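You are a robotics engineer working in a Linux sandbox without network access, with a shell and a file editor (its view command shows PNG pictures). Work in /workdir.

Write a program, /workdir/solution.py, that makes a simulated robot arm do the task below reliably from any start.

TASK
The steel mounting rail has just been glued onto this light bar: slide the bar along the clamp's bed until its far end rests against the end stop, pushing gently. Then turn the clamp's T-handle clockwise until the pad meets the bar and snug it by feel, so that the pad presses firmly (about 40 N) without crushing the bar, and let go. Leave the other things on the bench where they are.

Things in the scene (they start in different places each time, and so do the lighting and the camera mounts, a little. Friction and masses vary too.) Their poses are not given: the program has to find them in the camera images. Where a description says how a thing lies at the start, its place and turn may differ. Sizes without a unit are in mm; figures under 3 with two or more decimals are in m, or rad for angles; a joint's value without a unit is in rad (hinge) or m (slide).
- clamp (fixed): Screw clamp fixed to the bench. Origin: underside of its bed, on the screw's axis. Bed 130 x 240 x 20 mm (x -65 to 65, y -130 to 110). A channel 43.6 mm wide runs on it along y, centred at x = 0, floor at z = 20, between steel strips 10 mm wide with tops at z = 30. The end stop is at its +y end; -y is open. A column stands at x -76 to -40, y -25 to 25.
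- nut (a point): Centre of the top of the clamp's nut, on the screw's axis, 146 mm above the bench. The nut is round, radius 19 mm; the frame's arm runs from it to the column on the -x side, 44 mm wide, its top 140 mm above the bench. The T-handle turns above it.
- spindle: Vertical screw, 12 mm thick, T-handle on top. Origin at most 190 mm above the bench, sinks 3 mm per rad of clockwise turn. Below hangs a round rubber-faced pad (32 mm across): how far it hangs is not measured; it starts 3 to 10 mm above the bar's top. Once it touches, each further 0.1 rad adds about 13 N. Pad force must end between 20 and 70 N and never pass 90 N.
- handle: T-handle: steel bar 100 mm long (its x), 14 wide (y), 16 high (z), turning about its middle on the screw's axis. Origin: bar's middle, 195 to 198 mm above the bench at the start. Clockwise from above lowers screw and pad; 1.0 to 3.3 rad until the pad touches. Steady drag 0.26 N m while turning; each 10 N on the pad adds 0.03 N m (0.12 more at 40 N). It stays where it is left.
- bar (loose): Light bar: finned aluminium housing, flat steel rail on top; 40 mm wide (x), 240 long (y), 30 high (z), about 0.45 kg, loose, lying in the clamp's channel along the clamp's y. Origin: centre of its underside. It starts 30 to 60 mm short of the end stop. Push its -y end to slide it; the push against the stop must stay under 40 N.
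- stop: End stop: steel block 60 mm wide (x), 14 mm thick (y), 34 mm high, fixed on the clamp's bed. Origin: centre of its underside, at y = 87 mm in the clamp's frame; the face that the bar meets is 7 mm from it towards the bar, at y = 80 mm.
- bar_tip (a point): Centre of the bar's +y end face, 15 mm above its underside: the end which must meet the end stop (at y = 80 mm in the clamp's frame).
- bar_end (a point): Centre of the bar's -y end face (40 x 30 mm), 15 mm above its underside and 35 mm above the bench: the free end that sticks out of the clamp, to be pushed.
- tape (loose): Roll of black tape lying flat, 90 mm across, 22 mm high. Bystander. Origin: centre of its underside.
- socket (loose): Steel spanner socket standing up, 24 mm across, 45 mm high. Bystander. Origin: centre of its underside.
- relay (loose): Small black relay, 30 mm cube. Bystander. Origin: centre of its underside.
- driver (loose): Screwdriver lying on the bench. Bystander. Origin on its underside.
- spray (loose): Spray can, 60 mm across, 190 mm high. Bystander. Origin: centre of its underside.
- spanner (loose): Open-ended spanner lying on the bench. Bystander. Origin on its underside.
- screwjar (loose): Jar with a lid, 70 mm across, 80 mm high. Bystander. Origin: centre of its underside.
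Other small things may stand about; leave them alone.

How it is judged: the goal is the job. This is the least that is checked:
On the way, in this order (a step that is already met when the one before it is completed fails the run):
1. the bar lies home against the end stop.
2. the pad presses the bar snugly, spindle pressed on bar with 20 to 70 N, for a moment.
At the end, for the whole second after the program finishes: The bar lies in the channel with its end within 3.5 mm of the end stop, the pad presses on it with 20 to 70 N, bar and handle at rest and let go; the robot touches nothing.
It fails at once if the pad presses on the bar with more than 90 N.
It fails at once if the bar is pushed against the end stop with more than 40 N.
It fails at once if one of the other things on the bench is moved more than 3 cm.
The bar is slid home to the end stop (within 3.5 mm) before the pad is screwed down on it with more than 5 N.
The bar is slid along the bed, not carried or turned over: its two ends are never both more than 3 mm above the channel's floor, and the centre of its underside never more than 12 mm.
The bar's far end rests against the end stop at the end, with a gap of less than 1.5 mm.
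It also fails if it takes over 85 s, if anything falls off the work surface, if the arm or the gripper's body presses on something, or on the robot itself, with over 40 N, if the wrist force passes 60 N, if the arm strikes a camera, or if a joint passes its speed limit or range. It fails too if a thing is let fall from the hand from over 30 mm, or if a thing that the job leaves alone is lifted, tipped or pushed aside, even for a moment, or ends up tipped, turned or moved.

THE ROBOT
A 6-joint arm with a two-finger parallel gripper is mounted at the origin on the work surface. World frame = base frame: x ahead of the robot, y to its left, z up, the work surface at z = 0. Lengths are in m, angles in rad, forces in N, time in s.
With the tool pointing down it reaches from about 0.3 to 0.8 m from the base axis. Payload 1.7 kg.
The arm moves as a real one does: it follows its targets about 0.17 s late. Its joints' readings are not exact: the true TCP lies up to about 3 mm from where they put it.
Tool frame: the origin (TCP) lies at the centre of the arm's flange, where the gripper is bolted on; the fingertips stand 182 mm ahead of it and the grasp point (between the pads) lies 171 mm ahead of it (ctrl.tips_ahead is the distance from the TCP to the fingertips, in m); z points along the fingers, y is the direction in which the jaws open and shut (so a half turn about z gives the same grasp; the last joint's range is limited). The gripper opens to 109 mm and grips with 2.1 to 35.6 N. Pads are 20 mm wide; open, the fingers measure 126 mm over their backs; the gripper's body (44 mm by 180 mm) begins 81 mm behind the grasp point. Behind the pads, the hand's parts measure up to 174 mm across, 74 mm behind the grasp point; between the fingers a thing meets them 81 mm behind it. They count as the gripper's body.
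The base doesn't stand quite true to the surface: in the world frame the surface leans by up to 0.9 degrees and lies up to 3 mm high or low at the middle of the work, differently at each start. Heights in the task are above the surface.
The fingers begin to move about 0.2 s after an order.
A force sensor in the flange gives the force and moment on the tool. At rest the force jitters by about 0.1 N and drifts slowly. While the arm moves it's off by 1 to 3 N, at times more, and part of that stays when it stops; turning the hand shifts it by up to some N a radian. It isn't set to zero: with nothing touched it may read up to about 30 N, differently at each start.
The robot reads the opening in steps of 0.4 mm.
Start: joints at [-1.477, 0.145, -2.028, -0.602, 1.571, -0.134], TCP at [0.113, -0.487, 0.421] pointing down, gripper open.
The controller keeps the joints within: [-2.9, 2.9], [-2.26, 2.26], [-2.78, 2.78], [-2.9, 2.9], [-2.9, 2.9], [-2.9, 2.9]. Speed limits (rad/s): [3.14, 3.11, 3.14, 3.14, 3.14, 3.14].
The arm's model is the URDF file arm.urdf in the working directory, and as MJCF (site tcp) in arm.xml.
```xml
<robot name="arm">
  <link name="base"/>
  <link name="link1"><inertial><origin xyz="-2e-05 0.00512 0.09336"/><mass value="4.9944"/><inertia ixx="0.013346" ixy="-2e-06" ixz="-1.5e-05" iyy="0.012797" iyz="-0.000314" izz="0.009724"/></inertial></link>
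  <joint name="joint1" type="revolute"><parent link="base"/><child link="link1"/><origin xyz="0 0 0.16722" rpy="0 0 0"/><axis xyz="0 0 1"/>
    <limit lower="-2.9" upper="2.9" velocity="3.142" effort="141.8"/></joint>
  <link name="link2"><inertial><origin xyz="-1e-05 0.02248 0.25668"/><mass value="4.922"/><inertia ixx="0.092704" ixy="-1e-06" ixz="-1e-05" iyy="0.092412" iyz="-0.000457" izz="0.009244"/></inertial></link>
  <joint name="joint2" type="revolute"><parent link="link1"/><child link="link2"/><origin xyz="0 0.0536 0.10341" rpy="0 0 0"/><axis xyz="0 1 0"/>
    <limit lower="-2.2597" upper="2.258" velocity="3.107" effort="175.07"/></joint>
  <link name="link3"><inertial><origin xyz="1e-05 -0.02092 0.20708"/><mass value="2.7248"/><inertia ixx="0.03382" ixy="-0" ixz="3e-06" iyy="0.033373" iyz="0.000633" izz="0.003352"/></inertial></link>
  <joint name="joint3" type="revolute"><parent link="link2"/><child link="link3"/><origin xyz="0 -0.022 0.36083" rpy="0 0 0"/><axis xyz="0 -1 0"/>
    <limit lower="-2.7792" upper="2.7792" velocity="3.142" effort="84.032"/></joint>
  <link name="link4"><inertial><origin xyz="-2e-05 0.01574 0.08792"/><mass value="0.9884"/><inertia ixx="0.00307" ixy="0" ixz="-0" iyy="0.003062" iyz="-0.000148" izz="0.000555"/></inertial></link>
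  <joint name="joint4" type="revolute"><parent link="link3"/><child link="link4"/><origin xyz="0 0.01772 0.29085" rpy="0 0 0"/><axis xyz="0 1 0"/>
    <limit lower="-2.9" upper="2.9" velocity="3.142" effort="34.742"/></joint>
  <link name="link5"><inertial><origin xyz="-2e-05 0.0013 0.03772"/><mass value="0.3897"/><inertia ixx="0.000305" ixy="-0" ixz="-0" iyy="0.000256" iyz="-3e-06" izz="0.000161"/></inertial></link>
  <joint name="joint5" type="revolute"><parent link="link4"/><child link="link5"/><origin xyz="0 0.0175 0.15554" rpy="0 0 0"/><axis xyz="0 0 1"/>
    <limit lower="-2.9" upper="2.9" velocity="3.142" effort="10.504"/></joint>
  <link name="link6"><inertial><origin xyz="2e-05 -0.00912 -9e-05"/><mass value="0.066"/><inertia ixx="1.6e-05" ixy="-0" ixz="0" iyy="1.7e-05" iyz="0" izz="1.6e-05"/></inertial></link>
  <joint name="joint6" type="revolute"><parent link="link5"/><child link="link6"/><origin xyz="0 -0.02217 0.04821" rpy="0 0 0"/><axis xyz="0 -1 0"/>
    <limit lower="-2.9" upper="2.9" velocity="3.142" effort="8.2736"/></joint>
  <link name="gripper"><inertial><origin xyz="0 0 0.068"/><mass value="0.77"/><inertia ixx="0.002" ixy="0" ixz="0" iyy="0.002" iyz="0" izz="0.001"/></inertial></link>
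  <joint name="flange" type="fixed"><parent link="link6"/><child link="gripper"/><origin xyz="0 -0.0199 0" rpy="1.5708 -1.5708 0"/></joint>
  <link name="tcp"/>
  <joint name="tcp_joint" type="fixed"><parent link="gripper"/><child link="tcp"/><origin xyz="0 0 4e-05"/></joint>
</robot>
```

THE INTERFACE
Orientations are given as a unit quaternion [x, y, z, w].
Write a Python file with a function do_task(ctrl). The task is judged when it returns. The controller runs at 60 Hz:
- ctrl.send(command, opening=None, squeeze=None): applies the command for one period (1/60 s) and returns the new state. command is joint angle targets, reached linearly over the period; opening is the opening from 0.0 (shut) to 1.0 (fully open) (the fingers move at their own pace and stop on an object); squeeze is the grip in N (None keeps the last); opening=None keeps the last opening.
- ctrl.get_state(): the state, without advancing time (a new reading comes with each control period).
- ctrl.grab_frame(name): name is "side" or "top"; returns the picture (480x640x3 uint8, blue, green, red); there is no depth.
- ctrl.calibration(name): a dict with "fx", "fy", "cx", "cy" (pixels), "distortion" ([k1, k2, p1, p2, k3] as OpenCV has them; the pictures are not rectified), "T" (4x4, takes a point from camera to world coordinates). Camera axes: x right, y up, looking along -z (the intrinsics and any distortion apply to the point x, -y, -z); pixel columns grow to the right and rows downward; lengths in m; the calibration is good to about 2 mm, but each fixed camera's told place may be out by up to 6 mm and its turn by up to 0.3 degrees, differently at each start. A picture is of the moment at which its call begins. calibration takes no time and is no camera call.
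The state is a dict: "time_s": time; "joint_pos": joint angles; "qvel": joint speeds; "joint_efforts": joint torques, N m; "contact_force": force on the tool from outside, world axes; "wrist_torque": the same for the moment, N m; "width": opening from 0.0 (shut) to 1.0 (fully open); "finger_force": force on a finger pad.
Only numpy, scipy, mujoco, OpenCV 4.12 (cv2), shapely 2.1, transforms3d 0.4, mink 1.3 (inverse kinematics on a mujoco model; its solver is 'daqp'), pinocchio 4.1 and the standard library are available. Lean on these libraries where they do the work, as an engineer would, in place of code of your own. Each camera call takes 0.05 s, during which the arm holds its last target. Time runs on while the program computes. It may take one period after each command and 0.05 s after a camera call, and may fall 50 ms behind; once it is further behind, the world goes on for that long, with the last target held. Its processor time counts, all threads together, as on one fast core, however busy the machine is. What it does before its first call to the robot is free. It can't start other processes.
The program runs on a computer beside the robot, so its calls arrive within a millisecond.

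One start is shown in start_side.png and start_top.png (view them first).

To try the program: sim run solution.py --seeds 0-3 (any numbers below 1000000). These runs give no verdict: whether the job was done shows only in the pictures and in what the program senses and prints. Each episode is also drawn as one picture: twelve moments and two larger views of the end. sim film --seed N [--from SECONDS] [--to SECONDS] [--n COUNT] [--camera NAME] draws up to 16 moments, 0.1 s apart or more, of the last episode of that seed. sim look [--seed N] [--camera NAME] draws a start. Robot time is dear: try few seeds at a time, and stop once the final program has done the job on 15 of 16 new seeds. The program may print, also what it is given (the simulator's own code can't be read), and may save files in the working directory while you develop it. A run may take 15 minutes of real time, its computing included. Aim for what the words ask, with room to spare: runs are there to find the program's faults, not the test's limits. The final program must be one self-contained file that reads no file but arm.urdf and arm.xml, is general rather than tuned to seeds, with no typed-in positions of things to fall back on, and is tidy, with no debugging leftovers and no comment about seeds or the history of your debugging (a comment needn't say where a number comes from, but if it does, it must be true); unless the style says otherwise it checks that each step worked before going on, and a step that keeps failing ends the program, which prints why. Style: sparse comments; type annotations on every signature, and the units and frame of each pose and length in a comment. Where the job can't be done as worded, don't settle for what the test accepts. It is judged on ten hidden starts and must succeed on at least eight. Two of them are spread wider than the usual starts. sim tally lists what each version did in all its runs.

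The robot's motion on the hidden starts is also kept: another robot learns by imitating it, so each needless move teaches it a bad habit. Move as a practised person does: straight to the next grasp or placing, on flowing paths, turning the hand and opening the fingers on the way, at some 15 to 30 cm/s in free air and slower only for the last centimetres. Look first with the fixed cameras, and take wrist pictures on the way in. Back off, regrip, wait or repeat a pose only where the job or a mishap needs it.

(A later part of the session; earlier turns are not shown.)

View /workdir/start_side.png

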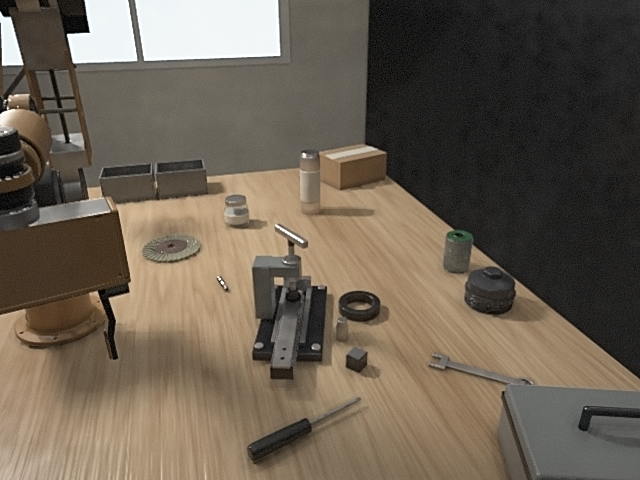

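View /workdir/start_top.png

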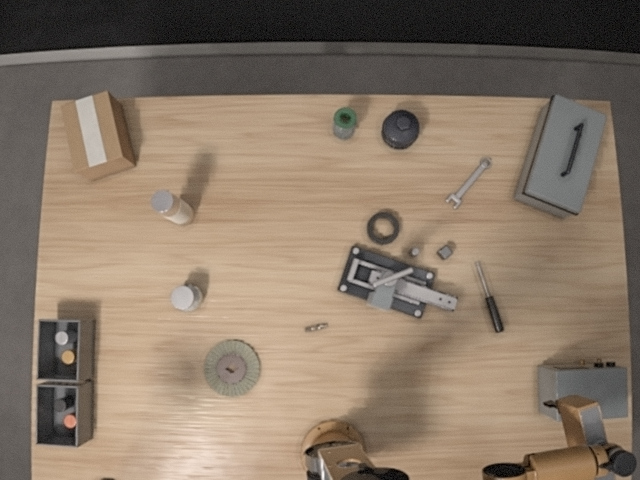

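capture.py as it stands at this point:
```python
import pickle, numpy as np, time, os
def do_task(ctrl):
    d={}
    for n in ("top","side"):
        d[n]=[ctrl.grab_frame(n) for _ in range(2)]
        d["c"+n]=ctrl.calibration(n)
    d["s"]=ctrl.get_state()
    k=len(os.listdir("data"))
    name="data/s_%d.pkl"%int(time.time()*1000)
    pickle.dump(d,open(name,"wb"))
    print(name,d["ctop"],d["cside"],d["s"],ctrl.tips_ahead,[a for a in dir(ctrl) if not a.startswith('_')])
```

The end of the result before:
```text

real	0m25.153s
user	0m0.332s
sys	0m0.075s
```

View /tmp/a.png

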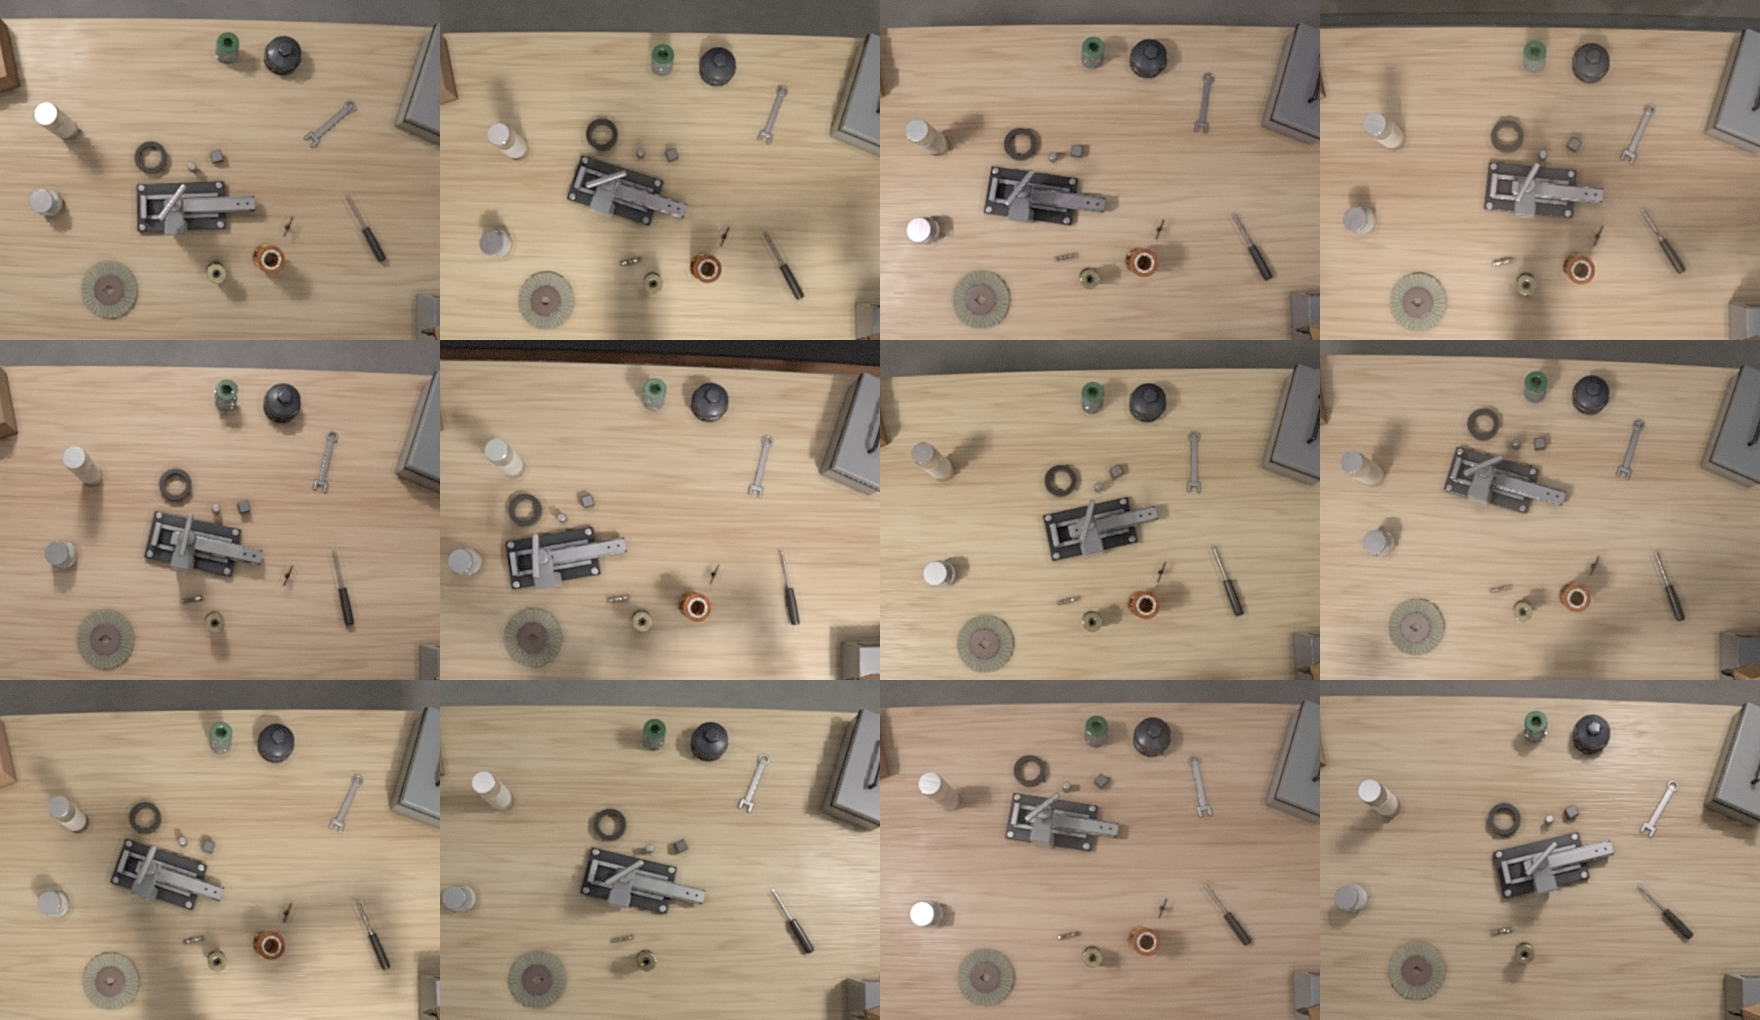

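```bash
cd /workdir; rm data/*; cat > capture.py <<'E'
import pickle, time
def do_task(ctrl):
    d={}
    for n in ("top","side"):
        d[n]=ctrl.grab_frame(n)
        d["c"+n]=ctrl.calibration(n)
    name="data/s_%d.pkl"%int(time.time()*1e6)
    pickle.dump(d,open(name,"wb"))
    print(name)
E
sim run capture.py --seeds 0-23 > /tmp/o.txt; python3 - <<'E'
import re,os
s=None
for l in open('/tmp/o.txt'):
    m=re.match(r'seed (\d+)',l)
    if m: s=int(m.group(1))
    m=re.search(r'data/s_\d+.pkl',l)
    if m: os.rename(m.group(0),f'data/{s}.pkl')
E
ls data pics; python3 - <<'E'
import mujoco,numpy as np,pickle,cv2
m=mujoco.MjModel.from_xml_path('arm.xml');d=mujoco.MjData(m)
for q in ([-1.477, 0.145, -2.028, -0.602, 1.571, -0.134],[0, 0.145, -2.028, -0.602, 1.571, 0],[0, 0.145, -2.028, -0.602, 1.571, 0.3]):
    d.qpos[:]=q;mujoco.mj_forward(m,d);print(d.site_xpos[0],d.site_xmat[0].reshape(3,3).round(3))
I=[cv2.resize(pickle.load(open(f'data/{s}.pkl','rb'))['side'][150:420,150:450],None,fx=1.1,fy=1.1) for s in range(24)]
cv2.imwrite('/tmp/a.png',np.vstack([np.hstack(I[i:i+6]) for i in (0,6,12,18)]))
E
```

View /tmp/a.png

```text
data:
0.pkl
1.pkl
10.pkl
11.pkl
12.pkl
13.pkl
14.pkl
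15.pkl
16.pkl
17.pkl
18.pkl
19.pkl
2.pkl
20.pkl
21.pkl
22.pkl
23.pkl
3.pkl
4.pkl
5.pkl
6.pkl
7.pkl
8.pkl
9.pkl

pics:
look_1.png
look_10.png
look_11.png
look_12.png
look_13.png
look_14.png
look_2.png
look_3.png
look_4.png
look_5.png
look_6.png
look_7.png
look_8.png
look_9.png
[ 0.11294887 -0.48712758  0.42076707] [[ 0.226 -0.974  0.   ]
 [-0.974 -0.226  0.   ]
 [-0.    -0.    -1.   ]]
[0.495565   0.06682858 0.42076707] [[ 1. -0. -0.]
 [-0. -1.  0.]
 [-0. -0. -1.]]
[0.495565   0.06682858 0.42076707] [[ 0.955 -0.296 -0.   ]
 [-0.296 -0.955  0.   ]
 [-0.    -0.    -1.   ]]
```

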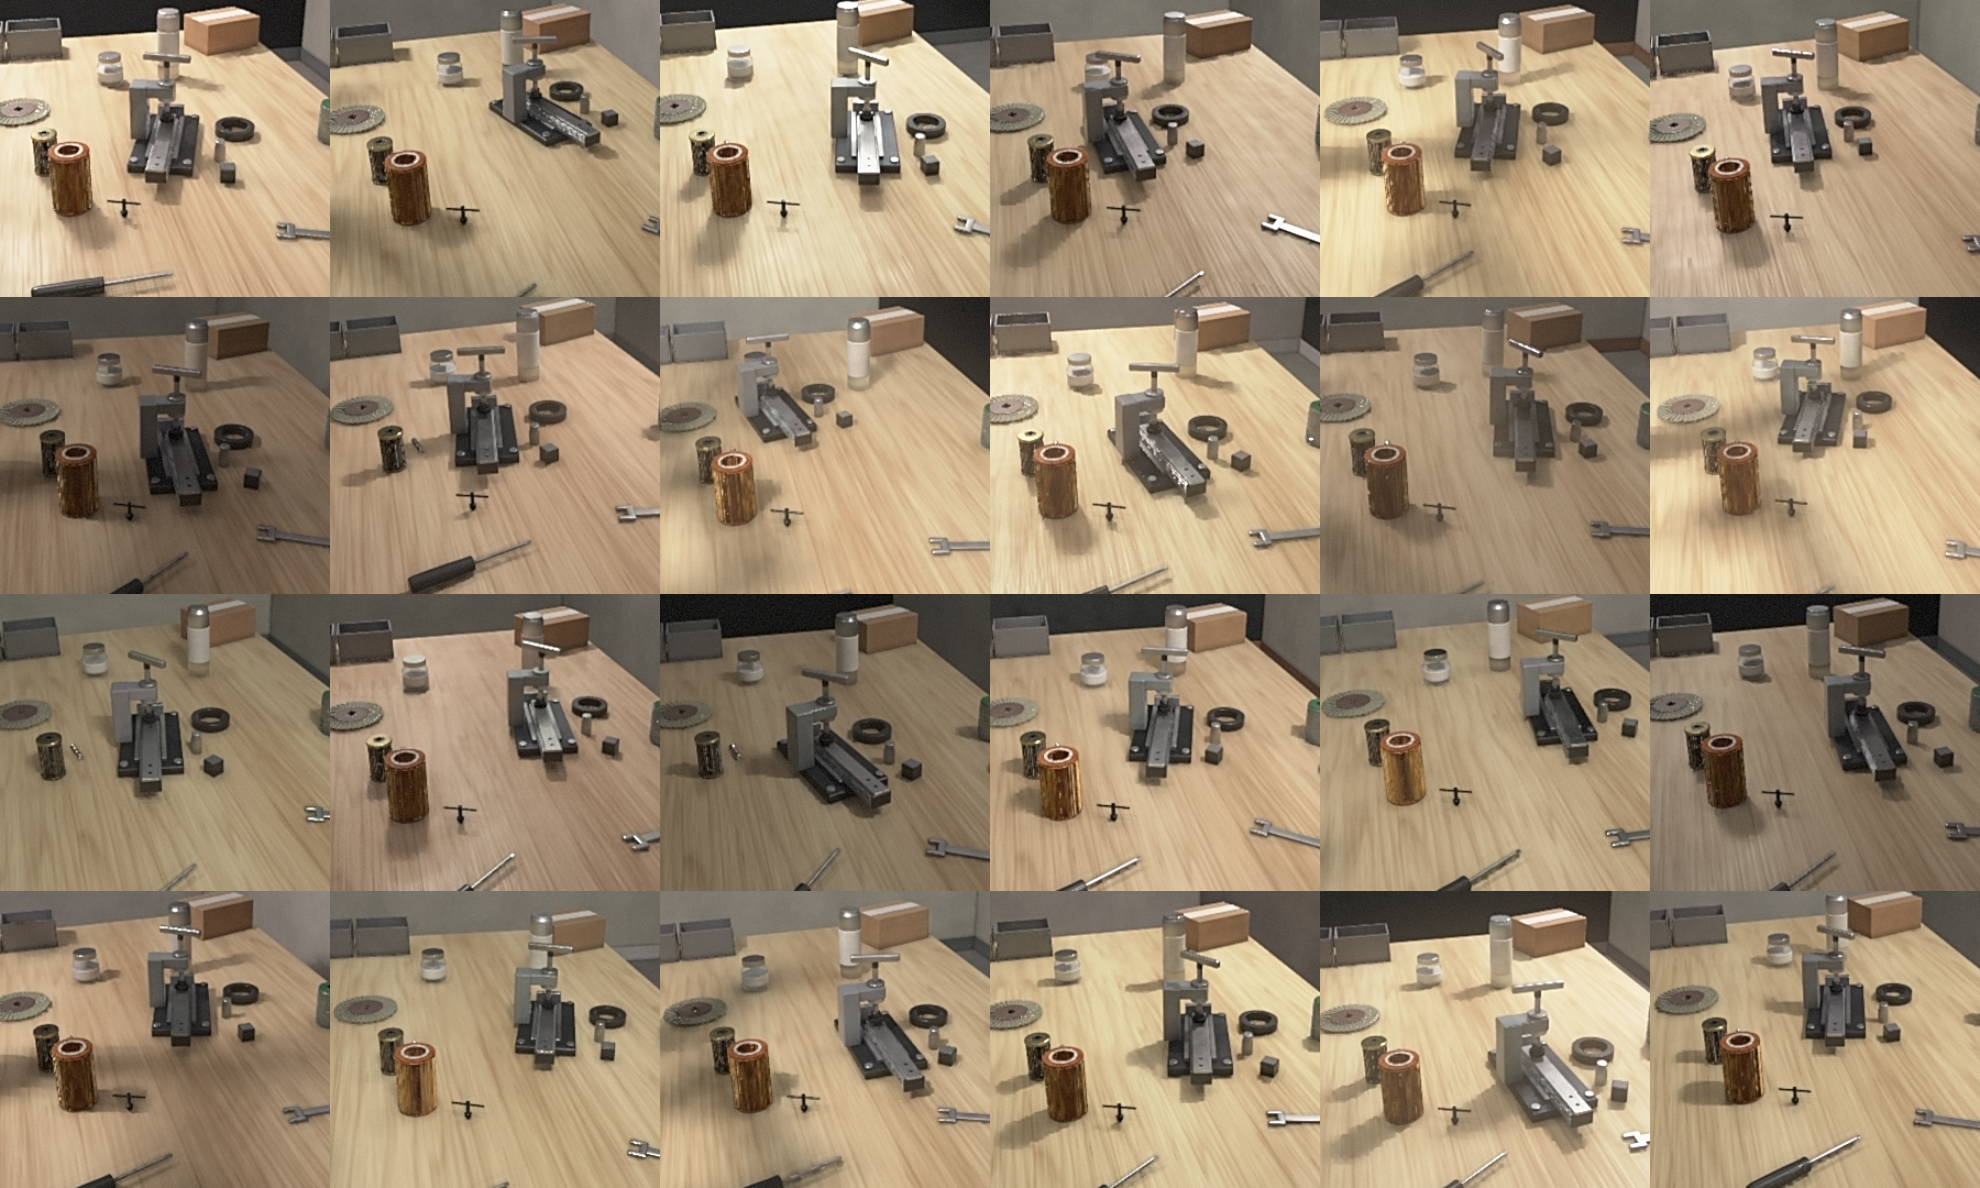

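```bash
cd /workdir; cat > /tmp/p1.py <<'E'
import numpy as np,cv2,pickle,time
class View:
    def __init__(s,img,c):
        s.K=np.array([[c['fx'],0,c['cx']],[0,c['fy'],c['cy']],[0,0,1]])
        s.img=cv2.undistort(img,s.K,np.asarray(c['distortion'])).astype(np.float32)
        T=np.asarray(c['T']);s.R=T[:3,:3]@np.diag([1,-1,-1]);s.t=T[:3,3]
    def plane(s,o,u,v,size):
        H=s.K@s.R.T@np.c_[u,v,o-s.t]
        return cv2.warpPerspective(s.img,H,size,flags=cv2.INTER_LINEAR|cv2.WARP_INVERSE_MAP)
def coarse(v):
    r=0.004;o=np.array([0.1,-0.6,0.02])
    im=v.plane(o,[r,0,0],[0,r,0],(225,300))
    f=np.log(im.mean(2)+10)
    g=(np.arange(101)-50)*r;X,Y=np.meshgrid(g,g)
    best=[]
    for yaw in np.arange(-np.pi,np.pi,np.radians(4)):
        x=np.cos(yaw)*X+np.sin(yaw)*Y;y=-np.sin(yaw)*X+np.cos(yaw)*Y
        bed=(abs(x)<.063)&(abs(y+.01)<.118)
        bolt=np.hypot(abs(x)-.052,abs(y+.01)-.107)<.007
        col=(x<0)&(abs(y)<.04)
        dark=bed&((abs(x)>.036)|(y>.098))&~bolt&~col
        ring=(abs(x)<.08)&(abs(y+.01)<.135)&~((abs(x)<.068)&(abs(y+.01)<.123))&~col
        bar=(abs(x)<.015)&(y<-.04)&(y>-.14)
        w=.5*ring/ring.sum()+.25*bolt/bolt.sum()+.25*bar/bar.sum()-dark/dark.sum()
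        s=cv2.matchTemplate(f,w.astype(np.float32),cv2.TM_CCOEFF_NORMED)
        _,m,_,l=cv2.minMaxLoc(s)
        best.append((m,o[0]+(l[0]+50)*r,o[1]+(l[1]+50)*r,yaw))
    return max(best),max(b[0] for b in best if abs(b[3]-max(best)[3])>0.5)
if __name__=="__main__":
  I=[]
  for k in range(24):
    d=pickle.load(open(f'data/{k}.pkl','rb'));v=View(d['top'],d['ctop'])
    t=time.time();(m,x,y,yaw),m2=coarse(v);print(k,np.round([m,m2,x,y,np.degrees(yaw),time.time()-t],3))
    c,s=np.cos(yaw),np.sin(yaw);u=np.array([c,s,0])*.001;w=np.array([s,-c,0])*.001
    I.append(v.plane(np.array([x,y,.02])-100*u-140*w,u,w,(200,380)))
  cv2.imwrite('/tmp/a.png',np.vstack([np.hstack(I[i:i+8]) for i in (0,8,16)]))
E
python3 /tmp/p1.py
```

View /tmp/a.png

```text
0 [  0.322   0.231   0.54    0.04  -20.      0.101]
1 [ 0.272  0.238  0.636  0.152 20.     0.094]
2 [ 2.88e-01  2.57e-01  6.28e-01  8.00e-03 -1.60e+01  9.70e-02]
3 [0.303 0.282 0.452 0.092 4.    0.093]
4 [  0.284   0.235   0.528   0.108 -16.      0.097]
5 [ 0.315  0.263  0.496  0.148 -8.     0.095]
6 [ 0.312  0.224  0.524 -0.016 -4.     0.1  ]
7 [  0.289   0.28    0.484   0.056 -12.      0.1  ]
8 [ 0.379  0.215  0.432  0.236 12.     0.095]
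9 [ 3.23e-01  2.58e-01  5.28e-01 -4.00e-03  1.20e+01  9.30e-02]
10 [  0.282   0.208   0.632   0.096 -16.      0.093]
11 [  0.346   0.215   0.508   0.152 -20.      0.093]
12 [  0.352   0.225   0.488   0.048 -12.      0.095]
13 [ 0.282  0.236  0.652  0.108 -8.     0.094]
14 [ 0.329  0.243  0.508 -0.04  16.     0.091]
15 [  0.311   0.212   0.564   0.084 -20.      0.087]
16 [ 0.298  0.206  0.668  0.068 -8.     0.089]
17 [ 0.294  0.244  0.612  0.004 -4.     0.086]
18 [  0.326   0.22    0.596   0.14  -16.      0.085]
19 [  0.301   0.211   0.64    0.108 -16.      0.085]
20 [ 0.343  0.243  0.596 -0.016  0.     0.085]
21 [  0.222   0.22    0.324  -0.332 -60.      0.084]
22 [ 0.26   0.219  0.58  -0.104  8.     0.086]
23 [  0.283   0.228   0.564   0.116 -16.      0.087]
[ WARN:0@2.334] global loadsave.cpp:1063 imwrite_ Unsupported depth image for selected encoder is fallbacked to CV_8U.
```

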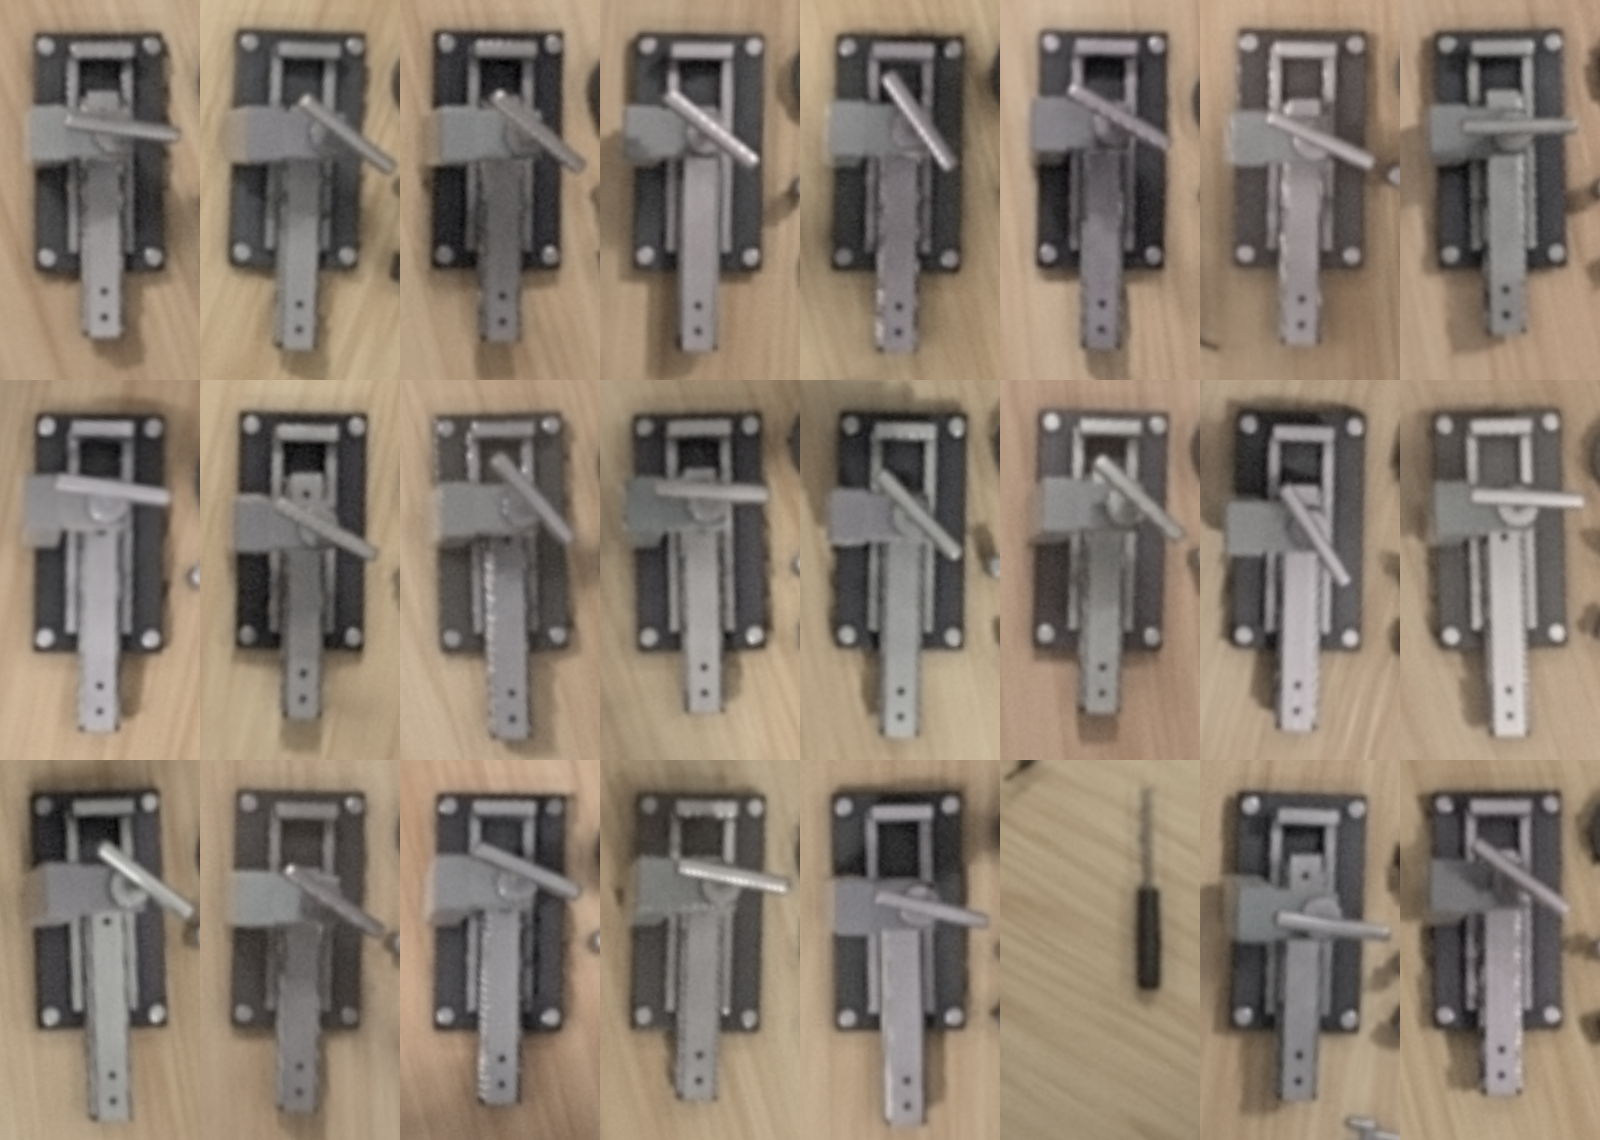

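```bash
cd /workdir; cat > vis.py <<'E'
from __future__ import annotations

from dataclasses import dataclass
from typing import Any

import cv2
import numpy as np
from scipy.ndimage import map_coordinates
from scipy.optimize import least_squares
from scipy.spatial.transform import Rotation

Array = np.ndarray

# Lengths in m, in the clamp's frame. Boxes are (low corner, high corner).
BED = ((-0.065, -0.130, 0.0), (0.065, 0.110, 0.020))
STOP = ((-0.030, 0.080, 0.020), (0.030, 0.094, 0.054))
COLUMN = ((-0.076, -0.025, 0.020), (-0.040, 0.025, 0.140))
FRAME_ARM = ((-0.040, -0.022, 0.112), (0.0, 0.022, 0.140))
STRIPS = (((-0.0318, -0.110, 0.020), (-0.0218, 0.080, 0.030)),
          ((0.0218, -0.110, 0.020), (0.0318, 0.080, 0.030)))
NUT = ((-0.018, -0.018, 0.108), (0.018, 0.018, 0.146))
PAD = ((-0.016, -0.016, 0.052), (0.016, 0.016, 0.075))
BAR_AT_HOME = ((-0.020, -0.160, 0.020), (0.020, 0.080, 0.050))
HANDLE = ((-0.050, -0.007, 0.1885), (0.050, 0.007, 0.2045))  # at angle 0
BOLTS = [(x, y, 0.024) for x in (-0.053, 0.053) for y in (-0.118, 0.098)]
BOLT_RADIUS = 0.008
RAIL_HOLES = [(0.0, -0.140, 0.050), (0.0, -0.115, 0.050)]  # with the bar at home
HOLE_RADIUS = 0.004
SEARCH_CELL = 0.004

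# Scene vector: the clamp's origin (m, world) and its roll, pitch, yaw (rad, world); the handle's
# angle (rad, clamp frame); the bar's gap to the stop (m); each camera's error as a shift (px).
X, Y, Z, ROLL, PITCH, YAW, ANGLE, GAP = range(8)
SHIFT = {"top": slice(8, 10), "side": slice(10, 12)}
PRIOR_SIGMA = np.array([1, 1, 0.002, 0.006, 0.006, 10, 10, 1, 1.7, 1.7, 2.0, 2.0])
FIXED, ON_HANDLE, ON_BAR = range(3)


class StepFailed(Exception):
    pass


def rot_z(angle: float) -> Array:
    c, s = np.cos(angle), np.sin(angle)
    return np.array([[c, -s, 0.0], [s, c, 0.0], [0.0, 0.0, 1.0]])


def clamp_rotation(scene: Array) -> Array:
    return Rotation.from_rotvec([scene[ROLL], scene[PITCH], 0.0]).as_matrix() @ rot_z(scene[YAW])


class View:
    """One undistorted picture and its pinhole camera."""

    def __init__(self, name: str, picture: Array, calibration: dict[str, Any]) -> None:
        c = calibration
        self.name = name
        self.K = np.array([[c["fx"], 0, c["cx"]], [0, c["fy"], c["cy"]], [0, 0, 1.0]])
        pose = np.asarray(c["T"])
        self.eye = pose[:3, 3]  # m, world
        self.P = self.K @ (pose[:3, :3] * [1, -1, -1]).T
        self.picture = cv2.undistort(picture, self.K, np.asarray(c["distortion"])).astype(np.float32)
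        self.tone = cv2.GaussianBlur(np.sqrt(self.picture + 4), (0, 0), 0.6)

    def project(self, points: Array) -> Array:
        """Points (m, world) to pixels."""
        h = (points - self.eye) @ self.P.T
        return h[:, :2] / h[:, 2:]

    def plan(self, corner: Array, size: tuple[int, int]) -> Array:
        """The level plane through corner (m, world), with world x along the rows."""
        warp = self.P @ np.c_[[SEARCH_CELL, 0, 0], [0, SEARCH_CELL, 0], corner - self.eye]
        return cv2.warpPerspective(self.picture, warp, size, borderMode=cv2.BORDER_REPLICATE,
                                   flags=cv2.INTER_LINEAR | cv2.WARP_INVERSE_MAP)

    def contrast(self, pixels: Array, normals: Array, sign: Array) -> Array:
        """Step in tone across edges at pixels (..., n, 2); sign is +1 where the normal must lead
        into the light, -1 into the dark, 0 either way."""
        ahead, behind = (cv2.remap(self.tone, (pixels + side * normals).astype(np.float32), None,
                                   cv2.INTER_CUBIC) for side in (0.6, -0.6))
        step = ahead - behind
        return np.where(sign == 0, np.sqrt(np.mean(step ** 2, axis=-1)),
                        np.maximum(sign * step.mean(axis=-1), 0))


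@dataclass
class Edges:
    """Samples along the model's edges (m, clamp frame, handle at angle 0, bar at home)."""
    point: Array
    tangent: Array
    part: Array
    sign: Array

    def __getitem__(self, keep: Array) -> Edges:
        return Edges(self.point[keep], self.tangent[keep], self.part[keep], self.sign[keep])

    def placed(self, scene: Array, along: float = 0.0) -> Array:
        """The samples (m, clamp frame) with the handle turned and the bar drawn back."""
        points = self.point + along * self.tangent
        turning = self.part == ON_HANDLE
        points[turning] = points[turning] @ rot_z(scene[ANGLE]).T
        points[self.part == ON_BAR, 1] -= scene[GAP]
        return points

    def pixels(self, view: View, scene: Array, along: float = 0.0) -> Array:
        world = self.placed(scene, along) @ clamp_rotation(scene).T + scene[:3]
        return view.project(world) + scene[SHIFT[view.name]]

    def in_picture(self, view: View, scene: Array) -> tuple[Array, Array]:
        """Pixels and unit normals."""
        pixels = self.pixels(view, scene)
        run = self.pixels(view, scene, 0.001) - pixels
        return pixels, run[:, ::-1] * [1, -1] / (np.linalg.norm(run, axis=1, keepdims=True) + 1e-9)


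def model_edges(view: View, scene: Array) -> Edges:
    """The edges that this camera can see."""
    eye = clamp_rotation(scene).T @ (view.eye - scene[:3])
    eyes = {FIXED: eye, ON_HANDLE: rot_z(-scene[ANGLE]) @ eye, ON_BAR: eye + [0, scene[GAP], 0]}
    drawn = [(box, FIXED) for box in (BED, STOP, COLUMN, FRAME_ARM, *STRIPS)]
    drawn += [(HANDLE, ON_HANDLE), (BAR_AT_HOME, ON_BAR)]
    rows = []
    for box, part in drawn:
        box = np.array(box)
        facing = np.array([box[0] - eyes[part], eyes[part] - box[1]]) / np.linalg.norm(eye)
        for axis in range(3):
            u, v = (axis + 1) % 3, (axis + 2) % 3
            count = max(2, int((box[1, axis] - box[0, axis]) / (0.003 if part == ON_HANDLE else 0.006)))
            for i, j in np.ndindex(2, 2):
                lesser, greater = sorted((facing[i, u], facing[j, v]))
                crease = lesser > 0
                # A crease blurs into the outline when the face between them is thin.
                if greater < 0.05 or (crease and (lesser < 0.3 or part == ON_HANDLE)):
                    continue
                row = np.zeros((count, 8))
                row[:, axis] = np.linspace(*box[:, axis], count + 2)[1:-1]
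                row[:, [u, v, 3 + axis, 6]] = box[i, u], box[j, v], 1, part
                rows.append(row)
    a = np.linspace(0, 2 * np.pi, 16, endpoint=False)
    outward, onward = np.c_[np.cos(a), np.sin(a), 0 * a], np.c_[-np.sin(a), np.cos(a), 0 * a]
    discs = [(c, BOLT_RADIUS, FIXED, 1) for c in BOLTS] + [(c, HOLE_RADIUS, ON_BAR, -1) for c in RAIL_HOLES]
    for centre, radius, part, sign in discs:
        rows.append(np.c_[centre + radius * outward, onward, np.tile([part, sign], (len(a), 1))])
    table = np.vstack(rows)
    edges = Edges(table[:, :3], table[:, 3:6], table[:, 6], table[:, 7])

    points = edges.placed(scene)
    seen = points[:, 2] > 0.001
    for box, part in drawn + [(NUT, FIXED), (PAD, FIXED)]:
        start = {FIXED: points, ON_HANDLE: points @ rot_z(scene[ANGLE]),
                 ON_BAR: points + [0, scene[GAP], 0]}[part]
        hits = (np.array(box)[:, None] - start) / (eyes[part] - start + 1e-12)
        seen &= hits.max(axis=0).min(axis=1) < np.maximum(hits.min(axis=0).max(axis=1), 0) + 0.0005
    return edges[seen]


def edge_score(view: View, edges: Edges, scene: Array) -> float:
    pixels, normals = edges.in_picture(view, scene)
    return float(np.tanh(view.contrast(pixels[None], normals, edges.sign)).mean())


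def bed_templates() -> list[tuple[float, Array, Array]]:
    """For each yaw (rad, world), weights on the plan's brightness and on its colourfulness."""
    gx, gy = np.meshgrid(*2 * [np.arange(-50, 51) * SEARCH_CELL])
    templates = []
    for yaw in np.radians(np.arange(-180, 180, 4)):
        x, y = np.cos(yaw) * gx + np.sin(yaw) * gy, np.cos(yaw) * gy - np.sin(yaw) * gx
        outside = np.maximum(abs(x) - 0.065, abs(y + 0.010) - 0.120)
        from_bolt = np.min([np.hypot(x - bx, y - by) for bx, by, _ in BOLTS], axis=0)
        clear = abs(y) > 0.045
        bolts = from_bolt < BOLT_RADIUS
        dark = (outside < -0.002) & (abs(x) > 0.036) & (from_bolt > 0.011) & clear
        bar = (abs(x) < 0.015) & (y < -0.130) & (y > -0.185)
        bench = (outside > 0.004) & (outside < 0.020) & clear & ((abs(x) > 0.03) | (y > 0))
        bolts, dark, bar, bench = ((m / m.sum()).astype(np.float32) for m in (bolts, dark, bar, bench))
        templates.append((yaw, 0.6 * bolts + 0.4 * bench - dark, bench - 0.35 * (bolts + bar) - 0.3 * dark))
    return templates


def search_bed(view: View, templates: list[tuple[float, Array, Array]]) -> Array:
    """A first scene vector, from the top picture."""
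    corner = np.array([0.08, -0.62, 0.020])  # m, world: the plan covers the arm's reach
    plan = view.plan(corner, (225, 310)) + 10
    bright = np.log(plan.mean(axis=2))
    colour = np.clip(np.log(plan[..., 2] / plan[..., 0]), 0, 0.35)
    best = []
    for yaw, on_bright, on_colour in templates:
        score = (cv2.matchTemplate(bright, on_bright, cv2.TM_CCORR).clip(0)
                 * cv2.matchTemplate(colour, on_colour, cv2.TM_CCORR).clip(0))
        _, peak, _, cell = cv2.minMaxLoc(score)
        best.append((peak, yaw, cell))
    _, yaw, cell = max(best)
    scene = np.zeros(len(PRIOR_SIGMA))
    scene[[X, Y]] = corner[:2] + (np.array(cell) + 50) * SEARCH_CELL
    scene[[YAW, GAP]] = yaw, 0.045
    search_bed.best=best
    return scene


def fit_edges(views: list[View], scene: Array, parts: list[int], reaches: list[float]) -> Array:
    """Draws the model's edges onto the pictures' edges, looking each reach (px) far in turn."""
    for reach in reaches:
        offsets = np.arange(-reach, reach + 0.01, 0.125)
        matches = []
        for view in views:
            edges = model_edges(view, scene)
            edges = edges[np.isin(edges.part, parts)]
            pixels, normals = edges.in_picture(view, scene)
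            strength = view.contrast(pixels + offsets[:, None, None] * normals, normals, edges.sign)
            pick = strength.argmax(axis=0)
            weight = np.tanh(strength.max(axis=0)) * (pick > 0) * (pick < len(offsets) - 1)
            weight *= np.where(edges.sign == 0, 0.5, 1.0) / np.hypot(1, 2.5 * offsets[pick] / reach)
            matches.append((view, edges, pixels + offsets[pick, None] * normals, normals * weight[:, None]))
        centre = np.where(PRIOR_SIGMA * [1, 1, 1, 1, 1, 1, 1, 1, 0, 0, 0, 0] >= 1, scene, 0)

        def residuals(trial: Array) -> Array:
            misses = [np.sum((e.pixels(v, trial) - found) * n, axis=1) for v, e, found, n in matches]
            return np.concatenate([*misses, (trial - centre) / PRIOR_SIGMA])

        scene = least_squares(residuals, scene, method="lm", max_nfev=28).x
    return scene


def best_value(views: list[View], scene: Array, index: int, values: Array, part: int) -> Array:
    """The scene with one entry set to the value that puts the part's edges on the strongest contrast."""
    scores = np.zeros(len(values))
    trial = scene.copy()
    for view in views:
        for k, trial[index] in enumerate(values):
            if k % 6 == 0:
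                edges = model_edges(view, trial)
                edges = edges[edges.part == part]
                if part == ON_BAR:
                    edges = edges[abs(edges.tangent[:, 1]) < 0.9]
            scores[k] += edge_score(view, edges, trial)
    trial[index] = values[scores.argmax()]
    best_value.log[index]=scores
    return trial
best_value.log={}

def locate(top: View, side: View, templates: list[tuple[float, Array, Array]]) -> Array:
    scene = fit_edges([top], search_bed(top, templates), [FIXED], [3, 2])
    edges = model_edges(side, scene)
    edges = edges[edges.part == FIXED]
    pixels, normals = edges.in_picture(side, scene)
    shifts = np.mgrid[-12:13, -12:13].reshape(2, -1).T
    scores = np.tanh(side.contrast(pixels + shifts[:, None], normals, edges.sign)).mean(axis=1)
    scene[SHIFT["side"]] = shifts[scores.argmax()]
    views = [top, side]
    scene = fit_edges(views, scene, [FIXED], [2, 1.5])
    scene = best_value(views, scene, ANGLE, np.radians(np.arange(-90, 90, 2.5)), ON_HANDLE)
    scene = best_value(views, scene, GAP, np.arange(0.0, 0.090, 0.0015), ON_BAR)
    return fit_edges(views, scene, [FIXED, ON_HANDLE, ON_BAR], [1.5, 1.5])
E
cat > /tmp/t.py <<'E'
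import sys,pickle,time;sys.path.insert(0,'/workdir')
from vis import *
cv2.setNumThreads(1)
np.set_printoptions(suppress=True,linewidth=200,precision=2)
T=bed_templates();I=[]
for k in range(24):
    d=pickle.load(open(f'data/{k}.pkl','rb'));t=time.process_time()
    V=[View(n,d[n],d['c'+n]) for n in('top','side')]
    s=locate(*V,T);t=time.process_time()-t
    b=search_bed.best;m=max(b);m2=max(x[0] for x in b if abs(x[1]-m[1])>.5)
    a=best_value.log[ANGLE];i=a.argmax();a2=np.roll(a,-i)[5:-5].max()
    g=best_value.log[GAP];i=g.argmax();g2=np.roll(g,-i)[4:-4].max()
    print(k,s[:3]*1e3,np.degrees(s[3:7]),round(s[7]*1e3,1),s[8:],np.array([m2/m[0],a.max(),a2,g.max(),g2,t]),np.array([edge_score(v,model_edges(v,s),s) for v in V]))
    row=[]
    for v in V:
        e=model_edges(v,s);p=e.pixels(v,s);c=((p.min(0)+p.max(0))/2).astype(int)-[70,80]
        im=cv2.resize(v.picture[c[1]:c[1]+160,c[0]:c[0]+140].clip(0,255).astype(np.uint8),None,fx=3.5,fy=3.5,interpolation=cv2.INTER_CUBIC)
        for q,pt in zip(p,e.part): cv2.circle(im,tuple(((q-c+.5)*3.5-.5).round().astype(int)),1,[(0,255,0),(0,0,255),(255,0,0)][int(pt)],-1)
        row.append(im)
    I.append(np.hstack(row))
for j in range(6): cv2.imwrite(f'/tmp/o{j}.png',np.vstack([np.hstack(I[4*j+i:4*j+i+2]) for i in (0,2)]))
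E
OMP_NUM_THREADS=1 python3 /tmp/t.py
```

View /tmp/o0.png

```text
0 [538.69  43.41  -2.05] [  0.1    0.13 -19.4  -11.05] 35.4 [ 1.26 -0.07 -2.06  0.22] [0.54 1.1  0.93 1.45 0.87 0.34] [0.71 0.68]
1 [639.34 149.95  -2.53] [  0.02   0.18  17.98 -35.03] 47.2 [-0.83  1.74  1.55  2.48] [0.52 0.98 0.81 1.39 0.8  0.33] [0.7  0.57]
2 [629.03  14.06  -1.49] [ -0.03   0.07 -16.53 -41.71] 40.7 [ 1.51  1.   -0.78 -0.75] [0.53 1.43 1.03 1.44 0.89 0.32] [0.73 0.82]
3 [452.19  93.36  -2.49] [ -0.1   -0.07   3.12 -37.92] 49.2 [ 0.46  0.51 -0.06  1.93] [0.52 1.25 0.97 1.55 0.9  0.31] [0.74 0.66]
4 [528.39 109.3   -1.93] [ -0.14   0.27 -16.88 -54.96] 47.9 [ 1.51  1.14 -1.07  0.52] [0.47 1.63 1.15 1.32 0.71 0.32] [0.75 0.64]
5 [498.84 153.16  -1.44] [  0.17   0.05  -8.83 -32.33] 51.5 [ 0.89  0.19 -1.55 -0.94] [0.49 1.42 1.09 1.44 0.95 0.31] [0.73 0.76]
6 [527.56  -8.21  -0.43] [ -0.27   0.11  -4.85 -16.73] 40.4 [ 2.61  1.2   0.63 -1.13] [0.49 0.97 0.9  1.36 0.81 0.32] [0.71 0.6 ]
7 [484.5   61.74  -1.64] [  0.07  -0.04 -11.07  -4.17] 36.1 [ 1.25 -0.24 -1.62 -0.69] [0.54 1.19 0.97 1.28 0.86 0.32] [0.73 0.72]
8 [431.94 234.72  -1.62] [-0.32  0.11 11.35 -7.73] 48.9 [ 0.55  0.26 -0.57  1.09] [0.47 1.14 0.81 1.29 0.77 0.32] [0.72 0.56]
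9 [525.44   1.5   -2.06] [ -0.19   0.27  11.05 -26.85] 34.1 [ 1.93 -1.56 -3.45  1.06] [0.57 1.   0.95 1.52 0.83 0.32] [0.77 0.6 ]
10 [631.12 100.14  -1.09] [ -0.07   0.17 -14.   -55.7 ] 57.0 [ 1.81 -0.48 -1.64 -1.07] [0.45 1.15 1.08 1.23 0.64 0.32] [0.62 0.53]
11 [512.23 156.69  -1.49] [ -0.25   0.07 -18.82  -7.23] 33.1 [ 1.58  1.97  0.94 -0.12] [0.47 1.13 0.94 1.55 0.9  0.31] [0.7  0.62]
12 [489.14  51.43  -1.22] [ -0.22  -0.03 -12.87 -44.68] 53.8 [ 1.08  0.06 -1.65  0.21] [0.57 1.22 0.87 1.65 0.85 0.3 ] [0.75 0.7 ]
13 [650.22 111.12  -1.93] [ -0.08   0.21  -9.69 -48.83] 33.8 [ 0.68 -1.17 -2.03  0.96] [0.47 1.25 1.19 1.58 1.07 0.32] [0.67 0.76]
14 [507.93 -38.4   -1.95] [ -0.23   0.01  14.67 -58.93] 44.0 [ 0.84  0.43 -0.57  2.32] [0.64 1.24 0.85 1.59 0.86 0.33] [0.79 0.58]
15 [565.81  86.4   -2.75] [  0.02   0.07 -18.3   -3.35] 57.1 [ 0.14  0.48 -0.49  1.73] [0.45 0.97 0.84 1.45 0.7  0.31] [0.69 0.69]
16 [670.81  71.96  -1.1 ] [ -0.11   0.1   -6.12 -43.13] 60.1 [ 0.87  1.25  0.48 -1.25] [0.49 1.15 1.   1.22 0.63 0.32] [0.76 0.59]
17 [614.17   5.31  -1.93] [  0.13   0.12  -5.21 -35.84] 50.6 [0.26 1.18 0.51 0.29] [0.46 1.32 1.   1.06 0.57 0.3 ] [0.62 0.64]
18 [596.09 143.87  -1.65] [ -0.07  -0.07 -16.72 -29.88] 43.7 [ 1.85  0.34 -1.05 -1.56] [0.49 1.21 1.18 1.49 0.74 0.3 ] [0.68 0.69]
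19 [637.75 108.98  -2.  ] [  0.01   0.03 -17.58  -9.64] 39.5 [ 0.55 -0.32 -1.44  0.6 ] [0.49 1.38 1.15 1.24 0.76 0.3 ] [0.7  0.73]
20 [595.81 -10.93  -1.05] [ -0.47   0.05   1.   -23.11] 58.7 [ 2.06  0.56 -0.8   1.03] [0.56 0.94 0.85 1.37 0.75 0.3 ] [0.69 0.6 ]
21 [619.33  25.06  -2.17] [ -0.1    0.27 -16.62 -52.45] 32.4 [ 0.45 -0.72 -1.78  2.51] [0.49 1.27 1.2  1.54 0.87 0.3 ] [0.68 0.75]
22 [581.77 -99.3   -1.19] [-0.13  0.09  6.05 -8.72] 32.0 [ 2.49  0.82 -0.85 -0.17] [0.51 0.84 0.8  1.64 0.85 0.32] [0.68 0.55]
23 [559.76 121.34  -1.6 ] [ -0.33  -0.01 -15.64 -41.03] 34.7 [ 1.49 -0.54 -2.49  0.69] [0.53 1.19 0.99 1.55 0.82 0.33] [0.71 0.69]
```

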